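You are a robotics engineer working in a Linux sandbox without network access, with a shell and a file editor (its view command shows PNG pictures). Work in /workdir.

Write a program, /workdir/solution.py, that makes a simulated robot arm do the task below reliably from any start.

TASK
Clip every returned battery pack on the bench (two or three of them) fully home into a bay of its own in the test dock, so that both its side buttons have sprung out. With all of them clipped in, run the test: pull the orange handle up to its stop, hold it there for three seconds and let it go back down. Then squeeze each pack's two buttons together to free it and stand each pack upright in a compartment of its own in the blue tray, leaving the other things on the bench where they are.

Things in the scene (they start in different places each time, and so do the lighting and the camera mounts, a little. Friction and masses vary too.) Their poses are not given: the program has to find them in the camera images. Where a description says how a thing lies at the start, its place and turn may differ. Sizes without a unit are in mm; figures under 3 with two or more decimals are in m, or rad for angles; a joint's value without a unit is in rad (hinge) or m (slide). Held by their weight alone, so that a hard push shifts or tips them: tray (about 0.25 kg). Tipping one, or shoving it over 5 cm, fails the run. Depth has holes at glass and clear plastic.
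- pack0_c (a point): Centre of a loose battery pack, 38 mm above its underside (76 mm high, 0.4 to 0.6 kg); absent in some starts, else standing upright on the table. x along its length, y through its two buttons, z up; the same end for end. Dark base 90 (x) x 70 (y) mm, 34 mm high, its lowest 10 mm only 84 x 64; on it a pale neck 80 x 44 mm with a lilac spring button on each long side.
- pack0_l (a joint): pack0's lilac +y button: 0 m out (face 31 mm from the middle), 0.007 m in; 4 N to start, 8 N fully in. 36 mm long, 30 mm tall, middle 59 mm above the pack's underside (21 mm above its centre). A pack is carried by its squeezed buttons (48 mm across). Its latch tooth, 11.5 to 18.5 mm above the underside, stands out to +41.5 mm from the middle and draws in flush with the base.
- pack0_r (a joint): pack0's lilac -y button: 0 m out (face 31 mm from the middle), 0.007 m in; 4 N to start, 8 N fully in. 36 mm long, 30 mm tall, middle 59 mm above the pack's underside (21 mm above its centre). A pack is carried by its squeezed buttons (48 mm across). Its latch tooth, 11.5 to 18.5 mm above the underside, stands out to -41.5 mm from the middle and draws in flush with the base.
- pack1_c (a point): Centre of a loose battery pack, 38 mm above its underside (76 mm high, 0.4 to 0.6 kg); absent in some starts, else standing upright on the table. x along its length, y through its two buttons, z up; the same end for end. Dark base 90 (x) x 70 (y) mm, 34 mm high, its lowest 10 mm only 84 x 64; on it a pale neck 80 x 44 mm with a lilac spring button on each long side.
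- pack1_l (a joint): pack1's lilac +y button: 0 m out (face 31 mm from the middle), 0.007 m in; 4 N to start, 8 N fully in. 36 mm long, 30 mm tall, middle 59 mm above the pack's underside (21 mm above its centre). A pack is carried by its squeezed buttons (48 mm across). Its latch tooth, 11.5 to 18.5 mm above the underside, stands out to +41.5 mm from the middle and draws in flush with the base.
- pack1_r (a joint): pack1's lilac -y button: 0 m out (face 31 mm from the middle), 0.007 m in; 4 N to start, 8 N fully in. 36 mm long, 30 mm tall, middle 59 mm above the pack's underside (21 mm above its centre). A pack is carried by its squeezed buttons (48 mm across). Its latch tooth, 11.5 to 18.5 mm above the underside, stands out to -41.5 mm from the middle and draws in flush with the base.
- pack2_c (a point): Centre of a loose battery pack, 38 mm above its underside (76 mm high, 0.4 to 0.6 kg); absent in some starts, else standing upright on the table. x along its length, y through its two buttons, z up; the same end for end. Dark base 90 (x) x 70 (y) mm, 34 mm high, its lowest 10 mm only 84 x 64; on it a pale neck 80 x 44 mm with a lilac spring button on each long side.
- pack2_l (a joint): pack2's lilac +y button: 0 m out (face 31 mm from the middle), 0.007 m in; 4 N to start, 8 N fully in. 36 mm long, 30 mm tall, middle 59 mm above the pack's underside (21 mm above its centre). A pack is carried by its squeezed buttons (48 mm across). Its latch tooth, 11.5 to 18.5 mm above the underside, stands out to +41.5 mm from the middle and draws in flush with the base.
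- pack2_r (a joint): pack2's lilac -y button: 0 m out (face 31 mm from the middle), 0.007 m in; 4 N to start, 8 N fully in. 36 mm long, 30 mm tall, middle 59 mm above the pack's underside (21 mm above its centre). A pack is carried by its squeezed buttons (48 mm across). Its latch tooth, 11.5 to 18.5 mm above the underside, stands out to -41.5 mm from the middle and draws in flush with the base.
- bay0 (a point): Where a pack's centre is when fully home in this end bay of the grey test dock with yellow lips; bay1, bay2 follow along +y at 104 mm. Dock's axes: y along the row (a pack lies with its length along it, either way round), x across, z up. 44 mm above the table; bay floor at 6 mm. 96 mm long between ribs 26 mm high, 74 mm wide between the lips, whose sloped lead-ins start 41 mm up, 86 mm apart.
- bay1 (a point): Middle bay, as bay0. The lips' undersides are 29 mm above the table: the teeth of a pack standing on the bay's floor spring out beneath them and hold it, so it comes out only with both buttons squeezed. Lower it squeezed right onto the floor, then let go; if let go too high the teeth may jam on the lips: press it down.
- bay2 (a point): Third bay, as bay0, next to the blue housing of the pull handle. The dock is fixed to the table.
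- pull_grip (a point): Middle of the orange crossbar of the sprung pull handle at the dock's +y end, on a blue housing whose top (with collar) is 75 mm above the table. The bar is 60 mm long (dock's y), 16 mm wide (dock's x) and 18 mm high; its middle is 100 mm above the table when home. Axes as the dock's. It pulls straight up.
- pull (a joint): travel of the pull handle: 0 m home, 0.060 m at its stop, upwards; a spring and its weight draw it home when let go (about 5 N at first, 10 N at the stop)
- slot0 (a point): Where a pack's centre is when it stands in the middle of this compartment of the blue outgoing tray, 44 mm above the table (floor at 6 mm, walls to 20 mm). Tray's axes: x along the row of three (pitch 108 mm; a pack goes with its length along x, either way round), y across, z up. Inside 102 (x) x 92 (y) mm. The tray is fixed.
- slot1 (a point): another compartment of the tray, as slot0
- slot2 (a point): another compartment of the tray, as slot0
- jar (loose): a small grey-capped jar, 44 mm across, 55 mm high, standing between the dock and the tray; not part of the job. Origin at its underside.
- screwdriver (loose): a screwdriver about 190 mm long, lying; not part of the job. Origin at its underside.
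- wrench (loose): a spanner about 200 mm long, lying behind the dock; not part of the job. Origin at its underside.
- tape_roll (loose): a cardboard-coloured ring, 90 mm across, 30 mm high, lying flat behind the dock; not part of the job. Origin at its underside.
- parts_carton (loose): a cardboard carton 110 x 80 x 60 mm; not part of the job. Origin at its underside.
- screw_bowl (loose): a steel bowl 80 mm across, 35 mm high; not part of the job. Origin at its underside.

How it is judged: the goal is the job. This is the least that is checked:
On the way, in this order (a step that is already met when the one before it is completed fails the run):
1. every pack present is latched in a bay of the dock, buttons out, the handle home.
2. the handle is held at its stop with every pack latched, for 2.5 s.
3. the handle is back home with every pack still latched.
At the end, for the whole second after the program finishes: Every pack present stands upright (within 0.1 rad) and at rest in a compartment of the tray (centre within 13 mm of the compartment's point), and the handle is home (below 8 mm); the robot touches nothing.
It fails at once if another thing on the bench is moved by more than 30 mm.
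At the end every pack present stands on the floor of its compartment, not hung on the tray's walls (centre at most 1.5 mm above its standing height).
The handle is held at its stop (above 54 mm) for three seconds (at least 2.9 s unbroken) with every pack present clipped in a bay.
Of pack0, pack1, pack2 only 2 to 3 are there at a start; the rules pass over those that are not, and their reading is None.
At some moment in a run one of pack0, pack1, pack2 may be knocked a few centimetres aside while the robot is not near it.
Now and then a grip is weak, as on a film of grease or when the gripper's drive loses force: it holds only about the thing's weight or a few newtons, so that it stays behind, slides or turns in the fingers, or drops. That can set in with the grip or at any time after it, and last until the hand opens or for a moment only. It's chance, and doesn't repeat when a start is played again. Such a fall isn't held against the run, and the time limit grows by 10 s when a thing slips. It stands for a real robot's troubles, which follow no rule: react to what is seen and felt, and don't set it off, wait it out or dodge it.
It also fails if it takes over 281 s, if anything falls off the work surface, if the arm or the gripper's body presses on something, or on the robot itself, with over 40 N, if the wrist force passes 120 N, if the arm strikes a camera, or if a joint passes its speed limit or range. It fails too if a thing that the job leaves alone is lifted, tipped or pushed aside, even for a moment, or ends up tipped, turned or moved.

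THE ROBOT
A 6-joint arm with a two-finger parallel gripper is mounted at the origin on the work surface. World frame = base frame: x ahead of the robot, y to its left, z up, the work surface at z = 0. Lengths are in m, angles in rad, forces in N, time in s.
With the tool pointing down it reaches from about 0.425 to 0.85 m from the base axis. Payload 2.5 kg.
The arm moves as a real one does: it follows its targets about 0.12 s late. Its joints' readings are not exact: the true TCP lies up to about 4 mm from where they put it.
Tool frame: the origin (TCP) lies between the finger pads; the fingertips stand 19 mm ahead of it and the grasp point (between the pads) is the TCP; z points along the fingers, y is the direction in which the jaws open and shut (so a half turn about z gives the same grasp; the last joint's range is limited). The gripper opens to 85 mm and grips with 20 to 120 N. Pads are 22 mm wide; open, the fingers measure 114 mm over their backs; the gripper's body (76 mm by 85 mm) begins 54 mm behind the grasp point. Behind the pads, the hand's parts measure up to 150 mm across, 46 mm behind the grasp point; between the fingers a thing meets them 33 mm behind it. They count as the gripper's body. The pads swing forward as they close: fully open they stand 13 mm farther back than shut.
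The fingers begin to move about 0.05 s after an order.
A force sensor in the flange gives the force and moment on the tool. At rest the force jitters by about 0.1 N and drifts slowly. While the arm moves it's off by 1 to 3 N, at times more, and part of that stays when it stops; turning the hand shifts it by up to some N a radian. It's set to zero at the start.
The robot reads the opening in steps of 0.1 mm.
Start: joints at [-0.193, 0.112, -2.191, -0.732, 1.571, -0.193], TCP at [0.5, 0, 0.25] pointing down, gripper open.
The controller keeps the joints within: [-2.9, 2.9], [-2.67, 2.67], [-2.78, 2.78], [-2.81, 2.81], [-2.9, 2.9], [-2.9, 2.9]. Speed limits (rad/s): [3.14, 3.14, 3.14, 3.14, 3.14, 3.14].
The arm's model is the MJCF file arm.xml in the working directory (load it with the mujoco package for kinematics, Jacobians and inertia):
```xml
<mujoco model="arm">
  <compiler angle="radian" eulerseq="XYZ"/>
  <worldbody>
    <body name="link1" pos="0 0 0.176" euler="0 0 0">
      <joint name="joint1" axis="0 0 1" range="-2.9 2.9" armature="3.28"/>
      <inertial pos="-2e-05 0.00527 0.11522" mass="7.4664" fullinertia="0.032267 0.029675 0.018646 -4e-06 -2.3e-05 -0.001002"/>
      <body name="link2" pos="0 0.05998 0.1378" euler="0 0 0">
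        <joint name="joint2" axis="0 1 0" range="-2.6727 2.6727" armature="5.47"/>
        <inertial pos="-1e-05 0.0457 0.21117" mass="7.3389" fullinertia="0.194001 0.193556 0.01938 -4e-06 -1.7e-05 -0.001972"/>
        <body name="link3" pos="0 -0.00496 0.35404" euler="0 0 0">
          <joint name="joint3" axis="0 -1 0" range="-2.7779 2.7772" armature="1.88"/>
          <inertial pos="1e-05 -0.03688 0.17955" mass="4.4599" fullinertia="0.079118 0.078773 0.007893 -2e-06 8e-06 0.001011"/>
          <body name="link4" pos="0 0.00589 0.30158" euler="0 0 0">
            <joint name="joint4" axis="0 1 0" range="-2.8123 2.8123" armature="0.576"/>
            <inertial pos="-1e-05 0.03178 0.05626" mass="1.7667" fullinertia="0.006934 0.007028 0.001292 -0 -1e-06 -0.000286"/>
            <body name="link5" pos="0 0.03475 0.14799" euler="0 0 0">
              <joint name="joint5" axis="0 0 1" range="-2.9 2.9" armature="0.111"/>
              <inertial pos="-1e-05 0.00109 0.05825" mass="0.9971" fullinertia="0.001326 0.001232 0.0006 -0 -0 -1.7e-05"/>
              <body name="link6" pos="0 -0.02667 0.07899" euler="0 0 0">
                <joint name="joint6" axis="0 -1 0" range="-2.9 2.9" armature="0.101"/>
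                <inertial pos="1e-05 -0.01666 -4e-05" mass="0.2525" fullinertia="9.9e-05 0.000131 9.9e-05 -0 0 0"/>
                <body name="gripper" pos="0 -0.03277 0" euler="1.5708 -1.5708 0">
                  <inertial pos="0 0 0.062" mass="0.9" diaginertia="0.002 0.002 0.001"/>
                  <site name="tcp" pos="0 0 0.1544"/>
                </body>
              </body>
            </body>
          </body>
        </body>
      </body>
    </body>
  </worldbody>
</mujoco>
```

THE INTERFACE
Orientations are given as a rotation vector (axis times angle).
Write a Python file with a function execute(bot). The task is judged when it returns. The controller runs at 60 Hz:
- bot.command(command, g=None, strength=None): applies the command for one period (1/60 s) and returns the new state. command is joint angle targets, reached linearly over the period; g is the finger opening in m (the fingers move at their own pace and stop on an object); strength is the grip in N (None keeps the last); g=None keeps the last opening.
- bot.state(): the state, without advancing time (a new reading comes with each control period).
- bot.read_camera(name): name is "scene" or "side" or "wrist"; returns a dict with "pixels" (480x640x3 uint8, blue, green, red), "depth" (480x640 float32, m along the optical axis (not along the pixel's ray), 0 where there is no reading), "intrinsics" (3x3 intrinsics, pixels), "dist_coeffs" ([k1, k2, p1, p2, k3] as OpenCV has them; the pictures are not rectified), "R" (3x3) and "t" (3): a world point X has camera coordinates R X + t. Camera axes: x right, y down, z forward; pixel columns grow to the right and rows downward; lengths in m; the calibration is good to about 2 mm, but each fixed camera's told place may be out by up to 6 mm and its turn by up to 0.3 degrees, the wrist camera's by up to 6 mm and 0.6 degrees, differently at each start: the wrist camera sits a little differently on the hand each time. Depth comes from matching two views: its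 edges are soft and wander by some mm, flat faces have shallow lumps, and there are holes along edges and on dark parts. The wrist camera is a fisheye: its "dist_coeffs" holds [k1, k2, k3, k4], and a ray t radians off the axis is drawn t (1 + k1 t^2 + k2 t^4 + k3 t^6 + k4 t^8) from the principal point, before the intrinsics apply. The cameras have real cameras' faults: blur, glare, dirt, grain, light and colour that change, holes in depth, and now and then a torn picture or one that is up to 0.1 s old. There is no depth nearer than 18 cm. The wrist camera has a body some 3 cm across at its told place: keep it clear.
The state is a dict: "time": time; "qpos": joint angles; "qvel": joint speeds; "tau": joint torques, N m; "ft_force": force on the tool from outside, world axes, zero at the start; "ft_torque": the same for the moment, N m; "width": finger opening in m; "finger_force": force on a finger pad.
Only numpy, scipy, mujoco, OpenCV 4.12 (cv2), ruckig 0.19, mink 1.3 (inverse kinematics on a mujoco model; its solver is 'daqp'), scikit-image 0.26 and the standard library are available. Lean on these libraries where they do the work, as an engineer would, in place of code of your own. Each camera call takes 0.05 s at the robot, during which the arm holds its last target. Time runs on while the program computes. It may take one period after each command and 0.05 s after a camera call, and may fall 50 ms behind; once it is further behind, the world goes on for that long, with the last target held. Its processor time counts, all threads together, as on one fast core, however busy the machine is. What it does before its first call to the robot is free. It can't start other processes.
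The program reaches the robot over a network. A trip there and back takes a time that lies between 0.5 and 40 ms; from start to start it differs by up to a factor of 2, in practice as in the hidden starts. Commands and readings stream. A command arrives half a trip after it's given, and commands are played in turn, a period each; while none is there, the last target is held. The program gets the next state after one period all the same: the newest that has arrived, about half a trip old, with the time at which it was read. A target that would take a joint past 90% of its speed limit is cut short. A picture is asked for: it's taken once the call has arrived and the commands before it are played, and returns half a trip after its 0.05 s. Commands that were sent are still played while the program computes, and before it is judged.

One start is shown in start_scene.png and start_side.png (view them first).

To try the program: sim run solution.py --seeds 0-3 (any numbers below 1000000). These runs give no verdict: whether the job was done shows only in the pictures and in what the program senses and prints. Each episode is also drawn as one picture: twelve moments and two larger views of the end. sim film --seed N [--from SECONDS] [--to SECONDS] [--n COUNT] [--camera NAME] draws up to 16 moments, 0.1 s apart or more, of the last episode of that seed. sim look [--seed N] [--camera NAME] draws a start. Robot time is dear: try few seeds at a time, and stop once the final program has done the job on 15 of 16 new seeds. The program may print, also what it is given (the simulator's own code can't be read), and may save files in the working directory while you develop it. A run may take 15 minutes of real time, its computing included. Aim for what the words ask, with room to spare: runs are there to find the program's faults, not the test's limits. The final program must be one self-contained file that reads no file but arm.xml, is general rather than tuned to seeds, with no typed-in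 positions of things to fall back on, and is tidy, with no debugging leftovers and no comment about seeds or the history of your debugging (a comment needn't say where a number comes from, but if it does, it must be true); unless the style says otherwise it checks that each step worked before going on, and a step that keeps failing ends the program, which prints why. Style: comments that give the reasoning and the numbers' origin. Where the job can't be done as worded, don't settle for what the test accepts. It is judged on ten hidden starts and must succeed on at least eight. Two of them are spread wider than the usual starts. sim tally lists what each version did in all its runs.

View /workdir/start_scene.png

View /workdir/start_side.png

```bash
cd /workdir; ls -la; sim --help; nproc; python -V
```

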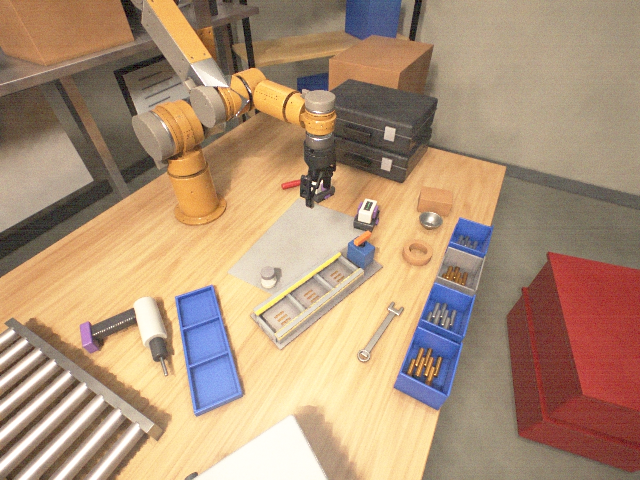

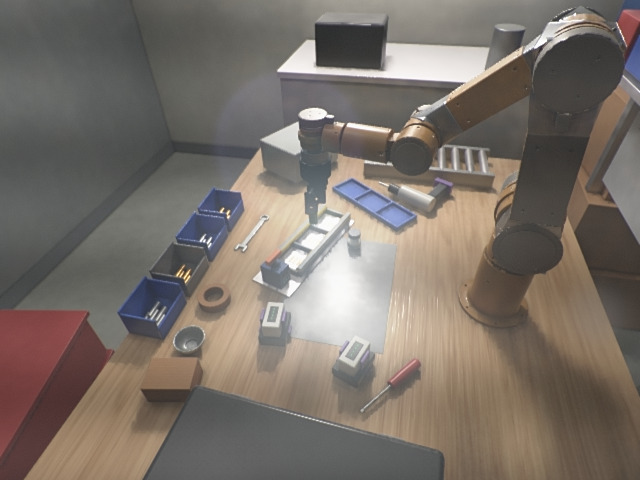

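```text
total 956
drwxr-xr-x  3 agent agent   4096 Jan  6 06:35 .
drwxr-xr-x 23 root  root    4096 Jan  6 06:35 ..
-rw-r--r--  1 agent agent   2103 Jan  1  1970 arm.xml
drwxr-xr-x  2 agent agent   4096 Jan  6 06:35 pics
-rw-r--r--  1 agent agent 584846 Jan  1  1970 start_scene.png
-rw-r--r--  1 agent agent 373234 Jan  1  1970 start_side.png
usage: sim [-h] {run,look,film,tally} ...

positional arguments:
  {run,look,film,tally}

options:
  -h, --help            show this help message and exit
4
Python 3.13.15
```

```bash
cd /workdir; sim run --help; sim look --help; sim film --help; sim tally --help; ls pics; sim look --seed 1 --camera wrist; sim look --seed 1; sim look --seed 2;
```

```text
usage: sim run [-h] [--seeds SEEDS] [--film] program

positional arguments:
  program

options:
  -h, --help     show this help message and exit
  --seeds SEEDS
  --film
usage: sim look [-h] [--seed SEED] [--camera CAMERA]

options:
  -h, --help       show this help message and exit
  --seed SEED
  --camera CAMERA
usage: sim film [-h] [--seed SEED] [--from START] [--to STOP] [--n N]
                [--camera CAMERA]

options:
  -h, --help       show this help message and exit
  --seed SEED
  --from START
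  --to STOP
  --n N
  --camera CAMERA
usage: sim tally [-h] [program]

positional arguments:
  program

options:
  -h, --help  show this help message and exit
picture: /workdir/pics/look_1.png
picture: /workdir/pics/look_2.png
picture: /workdir/pics/look_3.png
```

View /workdir/pics/look_1.png

View /workdir/pics/look_2.png

View /workdir/pics/look_3.png

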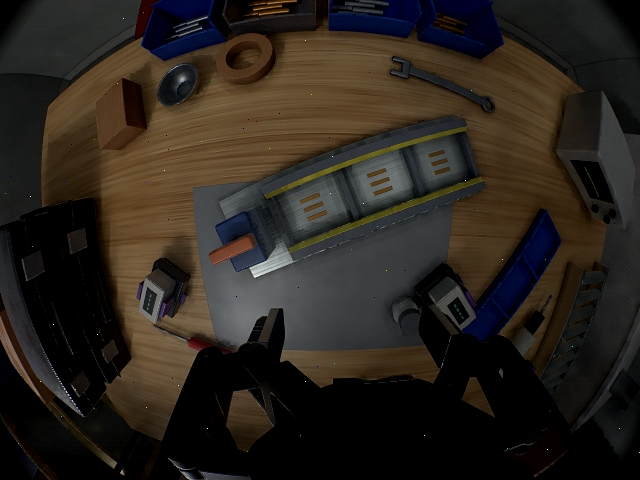

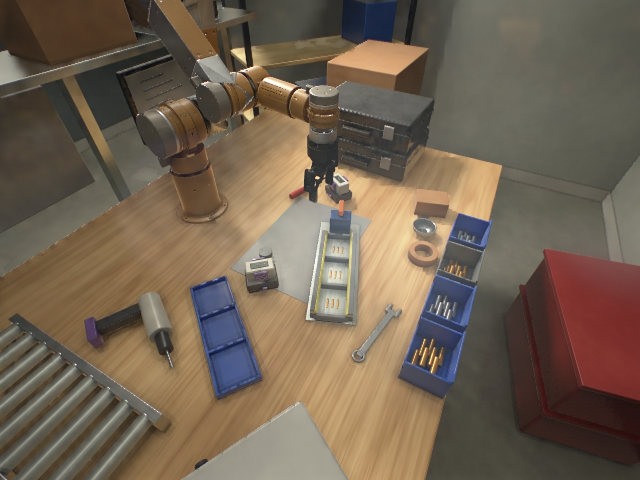

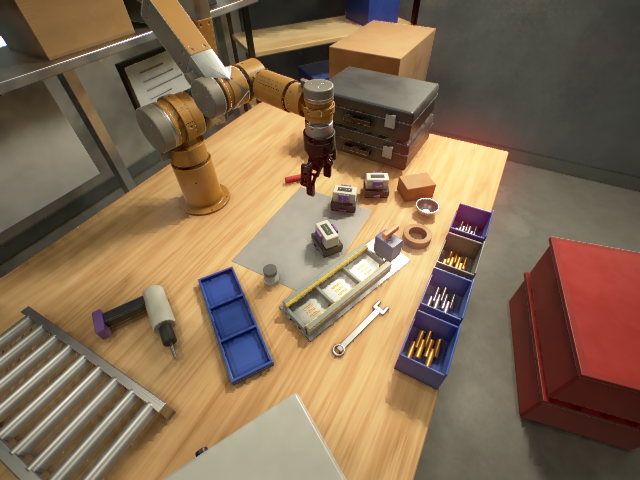

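```bash
cd /workdir; mkdir -p dev data; cat > dev/cap.py <<'E'
import numpy as np, mujoco, pickle, time, os
from scipy.spatial.transform import Rotation as Rot
m=mujoco.MjModel.from_xml_path('arm.xml'); d=mujoco.MjData(m)
def fk(q):
    d.qpos[:]=q; mujoco.mj_kinematics(m,d); mujoco.mj_comPos(m,d)
    return d.site_xpos[0].copy(), d.site_xmat[0].reshape(3,3).copy()
def ik(p,R,q):
    q=q.copy(); J=np.zeros((6,6))
    for i in range(50):
        p0,R0=fk(q); e=np.r_[p-p0,Rot.from_matrix(R@R0.T).as_rotvec()]
        if abs(e).max()<1e-6: break
        mujoco.mj_jacSite(m,d,J[:3],J[3:],0); q+=np.linalg.solve(J,e)*min(1,.1/abs(e).max())
    return q
def execute(bot):
    s=bot.state(); q=np.array(s['qpos']); p0,R0=fk(q); print(p0,R0,s)
    out=[]
    def snap(names):
        for n in names:
            c=bot.read_camera(n); c['name']=n; c['state']=bot.state(); c['fk']=fk(c['state']['qpos']); out.append(c)
    snap(['scene','side','wrist'])
    for p in [(.5,0,.33),(.48,.22,.2),(.55,0,.2),(.48,-.28,.2)]:
        q1=ik(np.array(p),R0,q)
        for t in np.linspace(0,1,80): bot.command(q+(q1-q)*(3*t*t-2*t**3))
        q=q1
        for i in range(25): bot.command(q)
        snap(['wrist'])
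    snap(['scene','side'])
    k=len(os.listdir('data'))
    pickle.dump(out,open('data/cap%d_%d.pk'%(k,int(time.time()*1000)%100000),'wb'))
E
time sim run dev/cap.py --seeds 0-3; ls data
```

```text
seed 0: ran (8.86 s)
  peaks (forces smoothed over 0.04 s; joint_speed as a share of its limit): {'wrist_N': 1.16, 'joint_speed': 0.19}
  printed:
    [0.49616618 0.00074193 0.24612129] [[ 9.99935813e-01 -1.24598750e-05 -1.13300136e-02]
     [ 1.25459923e-05 -9.99997565e-01  2.20697280e-03]
     [-1.13300135e-02 -2.20697329e-03 -9.99933378e-01]] {'time': 0.0, 'qpos': array([-0.1925165 ,  0.11151964, -2.19802953, -0.72721034,  1.57079116,
           -0.19252021]), 'qvel': array([ 1.71587728e-03, -1.18189102e-03, -2.45910502e-03, -1.01822782e-03,
           -2.64997534e-03,  9.12260035e-05]), 'tau': array([ 9.35348920e-03, -3.03711709e+01,  1.96253353e+01, -5.77763514e+00,
           -3.70012327e-04,  4.17339084e-03]), 'ft_force': array([0., 0., 0.]), 'ft_torque': array([-8.72214191e-05, -1.22723323e-03,  7.42366145e-04]), 'finger_force': 0.0, 'width': 0.085375}
seed 1: ran (8.82 s)
  peaks (forces smoothed over 0.04 s; joint_speed as a share of its limit): {'wrist_N': 1.16, 'joint_speed': 0.19}
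  printed:
    [0.49616228 0.00074795 0.24611329] [[ 9.99935680e-01 -2.80586505e-05 -1.13417244e-02]
     [-2.97242351e-06 -9.99997554e-01  2.21186378e-03]
     [-1.13417588e-02 -2.21168780e-03 -9.99933234e-01]] {'time': 0.0, 'qpos': array([-0.19250705,  0.1115283 , -2.19804271, -0.72721974,  1.57079383,
           -0.19249521]), 'qvel': array([-1.88747741e-04,  1.60736788e-04, -2.05288134e-03,  1.34348842e-05,
            2.65000157e-03,  2.49442539e-03]), 'tau': array([ 1.16410939e-02, -3.03850041e+01,  1.96305564e+01, -5.77606852e+00,
            1.12871120e-02,  9.77739667e-03]), 'ft_force': array([0., 0., 0.]), 'ft_torque': array([0.01422433, 0.00948234, 0.00535988]), 'finger_force': 0.0, 'width': 0.085375}
seed 2: ran (8.86 s)
  peaks (forces smoothed over 0.04 s; joint_speed as a share of its limit): {'wrist_N': 1.16, 'joint_speed': 0.19}
  printed:
    [0.49616252 0.00075198 0.24611394] [[ 9.99935627e-01 -2.28121746e-05 -1.13464383e-02]
     [ 2.17468610e-06 -9.99997575e-01  2.20215937e-03]
     [-1.13464610e-02 -2.20204229e-03 -9.99933202e-01]] {'time': 0.0, 'qpos': array([-0.19249433,  0.11152863, -2.19803663, -0.72721122,  1.57078355,
           -0.19248763]), 'qvel': array([-0.00053221, -0.00155887,  0.00205053,  0.0011218 ,  0.00131544,
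           -0.00193398]), 'tau': array([ 9.39138576e-03, -3.03943029e+01,  1.96249231e+01, -5.77784544e+00,
            5.87193964e-04, -7.64510105e-03]), 'ft_force': array([0., 0., 0.]), 'ft_torque': array([-0.00021836,  0.00206648,  0.00155832]), 'finger_force': 0.0, 'width': 0.085375}
seed 3: ran (8.86 s)
  peaks (forces smoothed over 0.04 s; joint_speed as a share of its limit): {'wrist_N': 1.17, 'joint_speed': 0.19}
  printed:
    [0.49615992 0.00075295 0.24611079] [[ 9.99935603e-01 -1.96886426e-05 -1.13485583e-02]
     [ 5.57490799e-06 -9.99997522e-01  2.22611032e-03]
     [-1.13485741e-02 -2.22603023e-03 -9.99933125e-01]] {'time': 0.0, 'qpos': array([-0.1925035 ,  0.11152693, -2.19804607, -0.72721229,  1.57080654,
           -0.19250019]), 'qvel': array([-0.00098579,  0.00105135,  0.00060048,  0.00167006, -0.00089754,
           -0.00128719]), 'tau': array([ 5.62162587e-04, -3.04099257e+01,  1.96225465e+01, -5.76601042e+00,
            5.56518856e-03, -1.55904360e-03]), 'ft_force': array([0., 0., 0.]), 'ft_torque': array([-0.01119803,  0.00175392,  0.00853654]), 'finger_force': 0.0, 'width': 0.085375}
seed 0 drawn, picture: /workdir/pics/film_4_0.png
seed 1 drawn, picture: /workdir/pics/film_4_1.png
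seed 2 drawn, picture: /workdir/pics/film_4_2.png
seed 3 drawn, picture: /workdir/pics/film_4_3.png
4 run
cap0_68270.pk
cap1_68373.pk
cap2_68899.pk
cap3_68937.pk

real	0m13.319s
user	0m0.024s
sys	0m0.000s
```

```bash
cd /workdir; cat > dev/v1.py <<'E'
import pickle,glob,numpy as np,cv2
np.set_printoptions(precision=4,suppress=True,linewidth=150)
for f in sorted(glob.glob('data/cap*.pk')):
    o=pickle.load(open(f,'rb'));print(f)
    for i,c in enumerate(o):
        C=-c['R'].T@c['t']
        if c['name']=='wrist':
            p,R=c['fk']; print(p, 'cam in tool',R.T@(C-p), cv2.Rodrigues(R.T@c['R'].T)[0].ravel(), c['state']['qpos'],c['state']['ft_force'])
        if i<3: print(c['name'],C,c['intrinsics'].ravel(),c['dist_coeffs'])
    rows=[]
    for c in o[2:7]+[o[7]]:
        dd=cv2.applyColorMap(np.clip(c['depth']/(.6 if c['name']=='wrist' else 2)*255,0,255).astype('u1'),cv2.COLORMAP_TURBO)
        rows.append(np.hstack([c['pixels'],dd]))
    cv2.imwrite('dev/v_%s.png'%f[8],np.hstack([np.vstack(rows[:3]),np.vstack(rows[3:])]))
E
python dev/v1.py
```

View /workdir/dev/v_0.png

```text
data/cap0_68270.pk
scene [ 0.8483 -0.6211  0.786 ] [329.5111   0.     319.5      0.     329.5111 239.5      0.       0.       1.    ] [-0.0091  0.0116  0.      0.      0.    ]
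side [0.2771 0.8039 0.876 ] [392.82   0.   321.86   0.   392.22 243.25   0.     0.     1.  ] [-0.0536  0.0599  0.0004  0.0013 -0.0205]
[0.4961 0.0008 0.2461] cam in tool [ 0.0748 -0.0233 -0.1236] [-0.2346 -0.2372  1.5576] [-0.1925  0.1115 -2.1981 -0.7272  1.5708 -0.1925] [-0.0559 -0.2946  0.0151]
wrist [0.5723 0.0238 0.3689] [247.696   0.    322.44    0.    247.84  260.308   0.      0.      1.   ] [-0.0238  0.0027 -0.0012 -0.0003]
[0.4999 0.     0.3298] cam in tool [ 0.0748 -0.0233 -0.1235] [-0.2346 -0.2373  1.5575] [-0.1925 -0.0277 -2.0126 -0.4021  1.5708 -0.1925] [-0.3932 -0.4012 -0.7849]
[0.4802 0.2198 0.2001] cam in tool [ 0.0748 -0.0233 -0.1236] [-0.2345 -0.2372  1.5575] [ 0.2451  0.3037 -2.1625 -0.8852  1.5756  0.2456] [ 0.1934 -0.8818  0.7042]
[0.55   0.0004 0.2   ] cam in tool [ 0.0748 -0.0233 -0.1235] [-0.2346 -0.2372  1.5576] [-0.1743  0.3512 -2.086  -0.8548  1.5712 -0.1749] [-0.6378 -0.0464  0.2863]
[ 0.4801 -0.2798  0.1999] cam in tool [ 0.0748 -0.0233 -0.1236] [-0.2346 -0.2372  1.5576] [-0.6985  0.364  -2.0668 -0.8498  1.565  -0.6989] [-0.5285 -0.0269  0.0441]
data/cap1_68373.pk
scene [ 0.8318 -0.6487  0.7619] [329.5111   0.     319.5      0.     329.5111 239.5      0.       0.       1.    ] [-0.0091  0.0116  0.      0.      0.    ]
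side [0.2808 0.8    0.8542] [392.82   0.   321.86   0.   392.22 243.25   0.     0.     1.  ] [-0.0536  0.0599  0.0004  0.0013 -0.0205]
[0.4962 0.0008 0.2461] cam in tool [ 0.0748 -0.0233 -0.1235] [-0.2346 -0.2373  1.5575] [-0.1925  0.1115 -2.198  -0.7272  1.5708 -0.1925] [-0.1274  0.205  -0.0071]
wrist [0.5723 0.0238 0.3689] [247.696   0.    322.44    0.    247.84  260.308   0.      0.      1.   ] [-0.0238  0.0027 -0.0012 -0.0003]
[0.4999 0.     0.3298] cam in tool [ 0.0748 -0.0233 -0.1235] [-0.2346 -0.2373  1.5575] [-0.1925 -0.0277 -2.0126 -0.4021  1.5708 -0.1925] [ 0.2134  0.3283 -0.2152]
[0.4802 0.2198 0.2001] cam in tool [ 0.0748 -0.0233 -0.1236] [-0.2346 -0.2371  1.5575] [ 0.2451  0.3037 -2.1625 -0.8852  1.5757  0.2456] [ 0.7579  1.2442 -0.7522]
[0.55   0.0004 0.2   ] cam in tool [ 0.0748 -0.0233 -0.1235] [-0.2346 -0.2372  1.5576] [-0.1743  0.3512 -2.086  -0.8549  1.5713 -0.1749] [0.0603 1.2441 0.4744]
[ 0.4801 -0.2798  0.1999] cam in tool [ 0.0748 -0.0233 -0.1235] [-0.2346 -0.2373  1.5576] [-0.6985  0.364  -2.0668 -0.8498  1.565  -0.6989] [ 0.1426 -0.2157  0.0935]
data/cap2_68899.pk
scene [ 0.829  -0.6273  0.8003] [329.5111   0.     319.5      0.     329.5111 239.5      0.       0.       1.    ] [-0.0091  0.0116  0.      0.      0.    ]
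side [0.2812 0.7856 0.8398] [392.82   0.   321.86   0.   392.22 243.25   0.     0.     1.  ] [-0.0536  0.0599  0.0004  0.0013 -0.0205]
[0.4962 0.0008 0.2461] cam in tool [ 0.0748 -0.0233 -0.1235] [-0.2346 -0.2373  1.5575] [-0.1925  0.1115 -2.198  -0.7272  1.5708 -0.1925] [0.0674 0.1197 0.0703]
wrist [0.5723 0.0238 0.3689] [247.696   0.    322.44    0.    247.84  260.308   0.      0.      1.   ] [-0.0238  0.0027 -0.0012 -0.0003]
[0.4999 0.     0.3298] cam in tool [ 0.0748 -0.0233 -0.1235] [-0.2346 -0.2373  1.5575] [-0.1925 -0.0277 -2.0126 -0.4022  1.5708 -0.1925] [ 0.394   0.8506 -1.0201]
[0.4802 0.2198 0.2001] cam in tool [ 0.0748 -0.0233 -0.1236] [-0.2346 -0.2371  1.5575] [ 0.2451  0.3037 -2.1625 -0.8852  1.5757  0.2455] [-0.7623  0.314  -0.8229]
[0.55   0.0004 0.2   ] cam in tool [ 0.0748 -0.0233 -0.1235] [-0.2346 -0.2372  1.5575] [-0.1743  0.3512 -2.086  -0.8549  1.5712 -0.1749] [-0.5162  0.3432 -0.1012]
[ 0.4801 -0.2798  0.1999] cam in tool [ 0.0748 -0.0233 -0.1236] [-0.2346 -0.2372  1.5576] [-0.6985  0.364  -2.0669 -0.8498  1.565  -0.6989] [-0.0935  0.5584 -0.3458]
data/cap3_68937.pk
scene [ 0.8475 -0.6366  0.7873] [329.5111   0.     319.5      0.     329.5111 239.5      0.       0.       1.    ] [-0.0091  0.0116  0.      0.      0.    ]
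side [0.2608 0.8095 0.8405] [392.82   0.   321.86   0.   392.22 243.25   0.     0.     1.  ] [-0.0536  0.0599  0.0004  0.0013 -0.0205]
[0.4961 0.0008 0.2461] cam in tool [ 0.0748 -0.0233 -0.1236] [-0.2345 -0.2372  1.5576] [-0.1925  0.1115 -2.1981 -0.7272  1.5708 -0.1925] [-0.3563  0.1135  0.027 ]
wrist [0.5723 0.0238 0.3689] [247.696   0.    322.44    0.    247.84  260.308   0.      0.      1.   ] [-0.0238  0.0027 -0.0012 -0.0003]
[0.4999 0.     0.3298] cam in tool [ 0.0748 -0.0233 -0.1235] [-0.2346 -0.2373  1.5575] [-0.1925 -0.0277 -2.0126 -0.4021  1.5708 -0.1925] [-0.6102 -0.6762 -1.2668]
[0.4802 0.2198 0.2001] cam in tool [ 0.0748 -0.0233 -0.1236] [-0.2347 -0.237   1.5576] [ 0.2451  0.3037 -2.1625 -0.8852  1.5757  0.2455] [-0.3795 -0.5669 -0.9943]
[0.55   0.0004 0.2   ] cam in tool [ 0.0748 -0.0233 -0.1236] [-0.2346 -0.2372  1.5576] [-0.1743  0.3512 -2.086  -0.8548  1.5713 -0.1749] [ 0.1738  0.2106 -1.3871]
[ 0.48   -0.2798  0.1999] cam in tool [ 0.0748 -0.0233 -0.1236] [-0.2346 -0.2372  1.5576] [-0.6985  0.364  -2.0668 -0.8498  1.565  -0.6989] [-0.1285 -0.6157 -1.0138]
```

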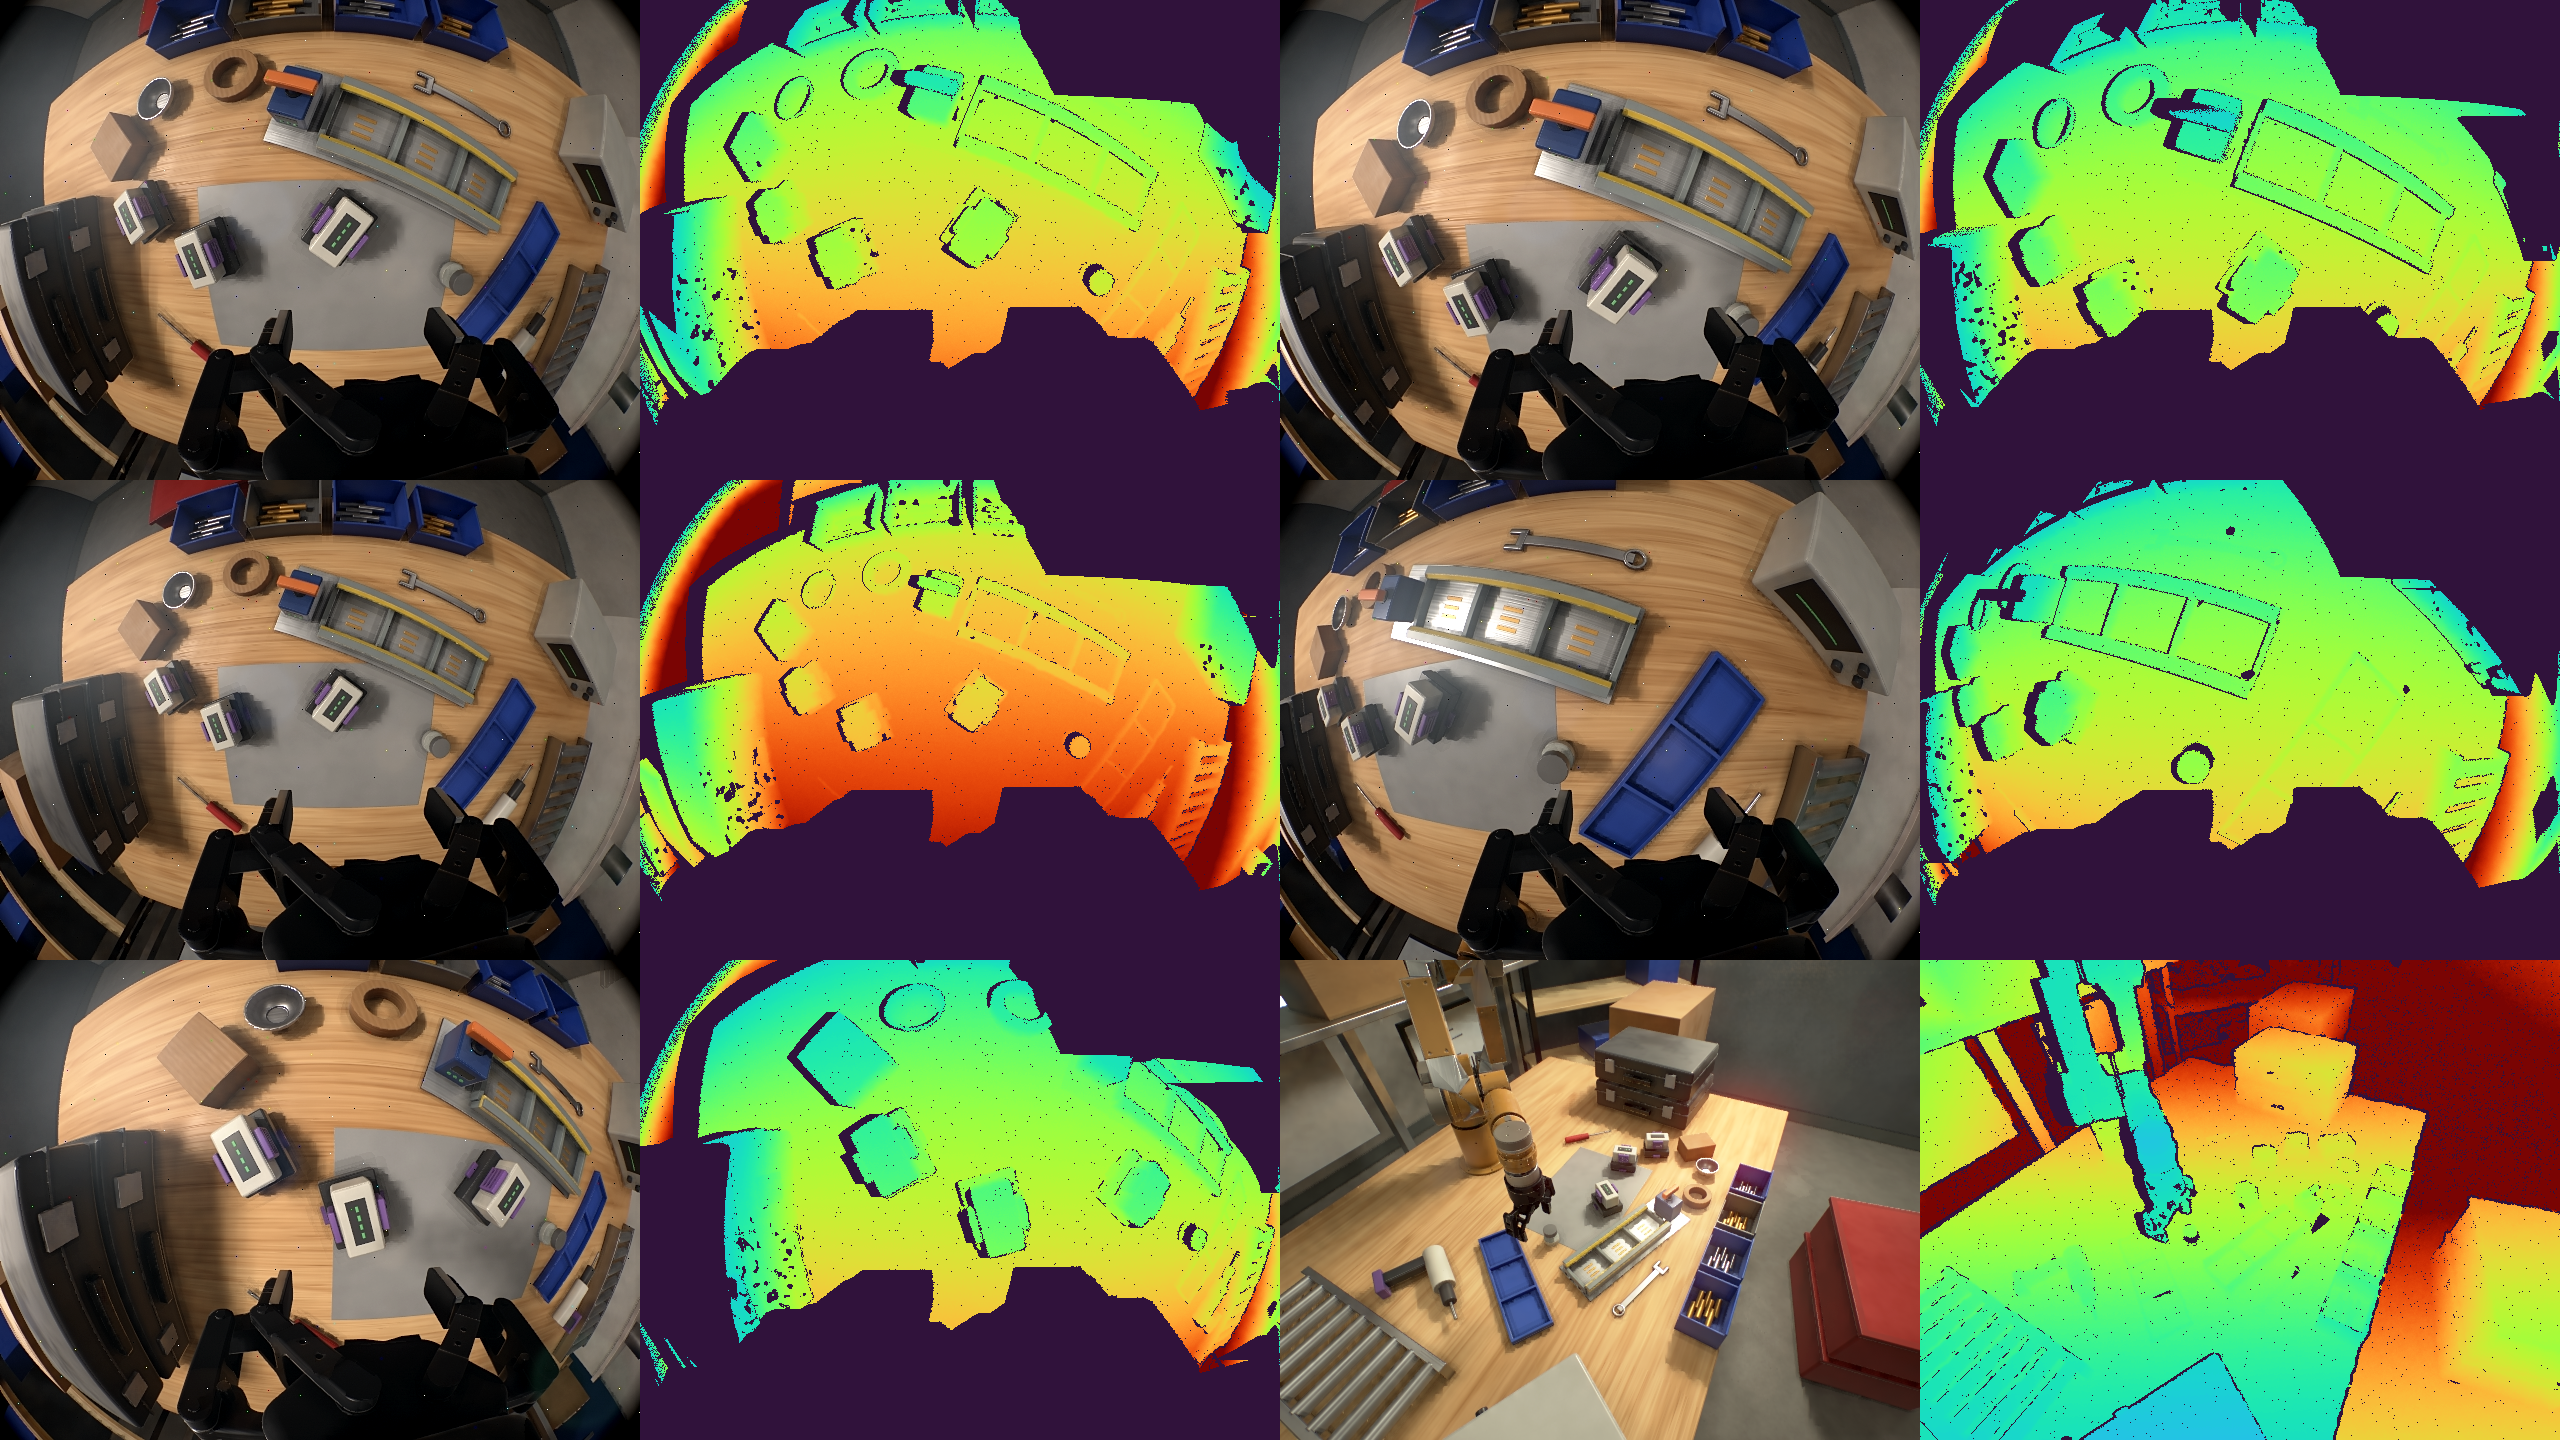

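```bash
cd /workdir; cat > dev/u.py <<'E'
import pickle,glob,numpy as np,cv2
np.set_printoptions(precision=4,suppress=True,linewidth=150)
def rays(c):
    uv=np.stack(np.meshgrid(np.arange(640.),np.arange(480.)),-1).reshape(-1,1,2)
    K=c['intrinsics'];k=c['dist_coeffs']
    if len(k)==4:
        xy=(uv[:,0]-K[:2,2])/np.diag(K)[:2]; r=np.linalg.norm(xy,axis=1)+1e-9
        t=np.linspace(0,1.55,2000); td=t*(1+k[0]*t**2+k[1]*t**4+k[2]*t**6+k[3]*t**8)
        xy=xy*(np.tan(np.interp(r,td,t))/r)[:,None]
    else: xy=cv2.undistortPoints(uv,K,np.array(k))[:,0]
    return np.c_[xy,np.ones(len(xy))].reshape(480,640,3)
def cloud(c):
    return (rays(c)*c['depth'][...,None]-c['t'])@c['R']
def proj(c,X):
    P=X@c['R'].T+c['t'];K=c['intrinsics'];k=c['dist_coeffs']
    r=np.hypot(P[...,0],P[...,1])+1e-12;t=np.arctan2(r,P[...,2]);td=t*(1+k[0]*t**2+k[1]*t**4+k[2]*t**6+k[3]*t**8)
    return P[...,:2]*(td/r)[...,None]*np.diag(K)[:2]+K[:2,2]
def ortho(c,x0,x1,y0,y1,z,res):
    X,Y=np.meshgrid(np.arange(x1,x0,-res),np.arange(y1,y0,-res),indexing='ij')
    uv=proj(c,np.stack([X,Y,0*X+z],-1)).astype('f4')
    return cv2.remap(c['pixels'],uv[...,0],uv[...,1],cv2.INTER_CUBIC)
def hmap(c,x0,x1,y0,y1,res):
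    P=cloud(c)[c['depth']>0]; H=np.full((int((x1-x0)/res),int((y1-y0)/res)),-1.)
    i=((x1-P[:,0])/res).astype(int);j=((y1-P[:,1])/res).astype(int);ok=(i>=0)&(j>=0)&(i<H.shape[0])&(j<H.shape[1])
    np.maximum.at(H,(i[ok],j[ok]),P[ok,2]);return H
def col(H,a,b):
    o=cv2.applyColorMap(np.clip((H-a)/(b-a)*255,0,255).astype('u1'),cv2.COLORMAP_TURBO);o[H<-.5]=0;return o
caps=[pickle.load(open(f,'rb')) for f in sorted(glob.glob('data/cap*.pk'))]
E
cat > dev/v2.py <<'E'
from u import *
rows=[]
for o in caps:
    r=[]
    for k in [3,5,7,8]:
        H=hmap(o[k],.2,1.,-.7,.7,.003); r.append(col(H,-.01,.12))
    rows.append(np.hstack(r))
    for c in o:
        P=cloud(c); ok=(c['depth']>0)&(abs(P[...,2])<.012)&(P[...,0]>.3)&(P[...,0]<.8)&(abs(P[...,1])<.4); Q=P[ok]
        for it in range(4):
            A=np.c_[Q[:,0]-.55,Q[:,1],np.ones(len(Q))];w=np.linalg.lstsq(A,Q[:,2],rcond=None)[0];e=Q[:,2]-A@w;Q=Q[abs(e)<2.5*e.std()]
        print(c['name'],w,e.std().round(4))
cv2.imwrite('dev/a.png',np.vstack(rows))
rows=[]
for o in caps:
    rows.append(np.hstack([ortho(o[5],.45,.8,-.3,.3,.04,.00075),cv2.resize(col(hmap(o[5],.45,.8,-.3,.3,.0015),-.005,.06),(800,467),interpolation=0)]))
cv2.imwrite('dev/b.png',np.vstack(rows))
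E
python dev/v2.py
```

View /workdir/dev/a.png

View /workdir/dev/b.png

```text
scene [-0.0026  0.0036  0.0008] 0.0031
side [ 0.005  -0.0006 -0.0022] 0.0027
wrist [ 0.0074 -0.0093  0.0045] 0.002
wrist [ 0.0061 -0.0082  0.0043] 0.0018
wrist [ 0.0067 -0.0035  0.0043] 0.0009
wrist [ 0.0068 -0.0089  0.0043] 0.0023
wrist [ 0.0029 -0.0116  0.0019] 0.0025
scene [-0.0043  0.0031  0.0008] 0.0031
side [ 0.0061 -0.0008 -0.002 ] 0.0028
scene [-0.004   0.002  -0.0003] 0.0028
side [-0.0036 -0.0044 -0.0015] 0.0025
wrist [0.002  0.001  0.0056] 0.0012
wrist [0.0023 0.0013 0.0059] 0.0011
wrist [0.0032 0.0046 0.0043] 0.0009
wrist [-0.0009  0.0004  0.0062] 0.0021
wrist [-0.0006 -0.0019  0.0051] 0.0015
scene [-0.0051  0.0015 -0.0003] 0.0027
side [-0.0029 -0.0033 -0.0017] 0.0024
scene [-0.004   0.0027  0.0085] 0.002
side [-0.0071 -0.0016 -0.0035] 0.0028
wrist [0.004  0.0045 0.0057] 0.0024
wrist [0.0038 0.0048 0.0054] 0.0023
wrist [0.0081 0.0063 0.0038] 0.002
wrist [0.0026 0.0052 0.0056] 0.0025
wrist [-0.0034  0.0013  0.0067] 0.0025
scene [-0.003   0.0027  0.0084] 0.002
side [-0.0074 -0.0015 -0.0036] 0.0028
scene [ 0.001  -0.0023  0.    ] 0.0031
side [ 0.0011 -0.0086  0.0019] 0.0026
wrist [0.0022 0.0025 0.0063] 0.0016
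wrist [0.0024 0.0028 0.0062] 0.0015
wrist [0.0036 0.0056 0.0046] 0.001
wrist [0.0015 0.0021 0.0067] 0.0022
wrist [-0.0022 -0.0009  0.0066] 0.0022
scene [ 0.0005 -0.0022  0.    ] 0.0031
side [ 0.0013 -0.0084  0.0017] 0.0025
```

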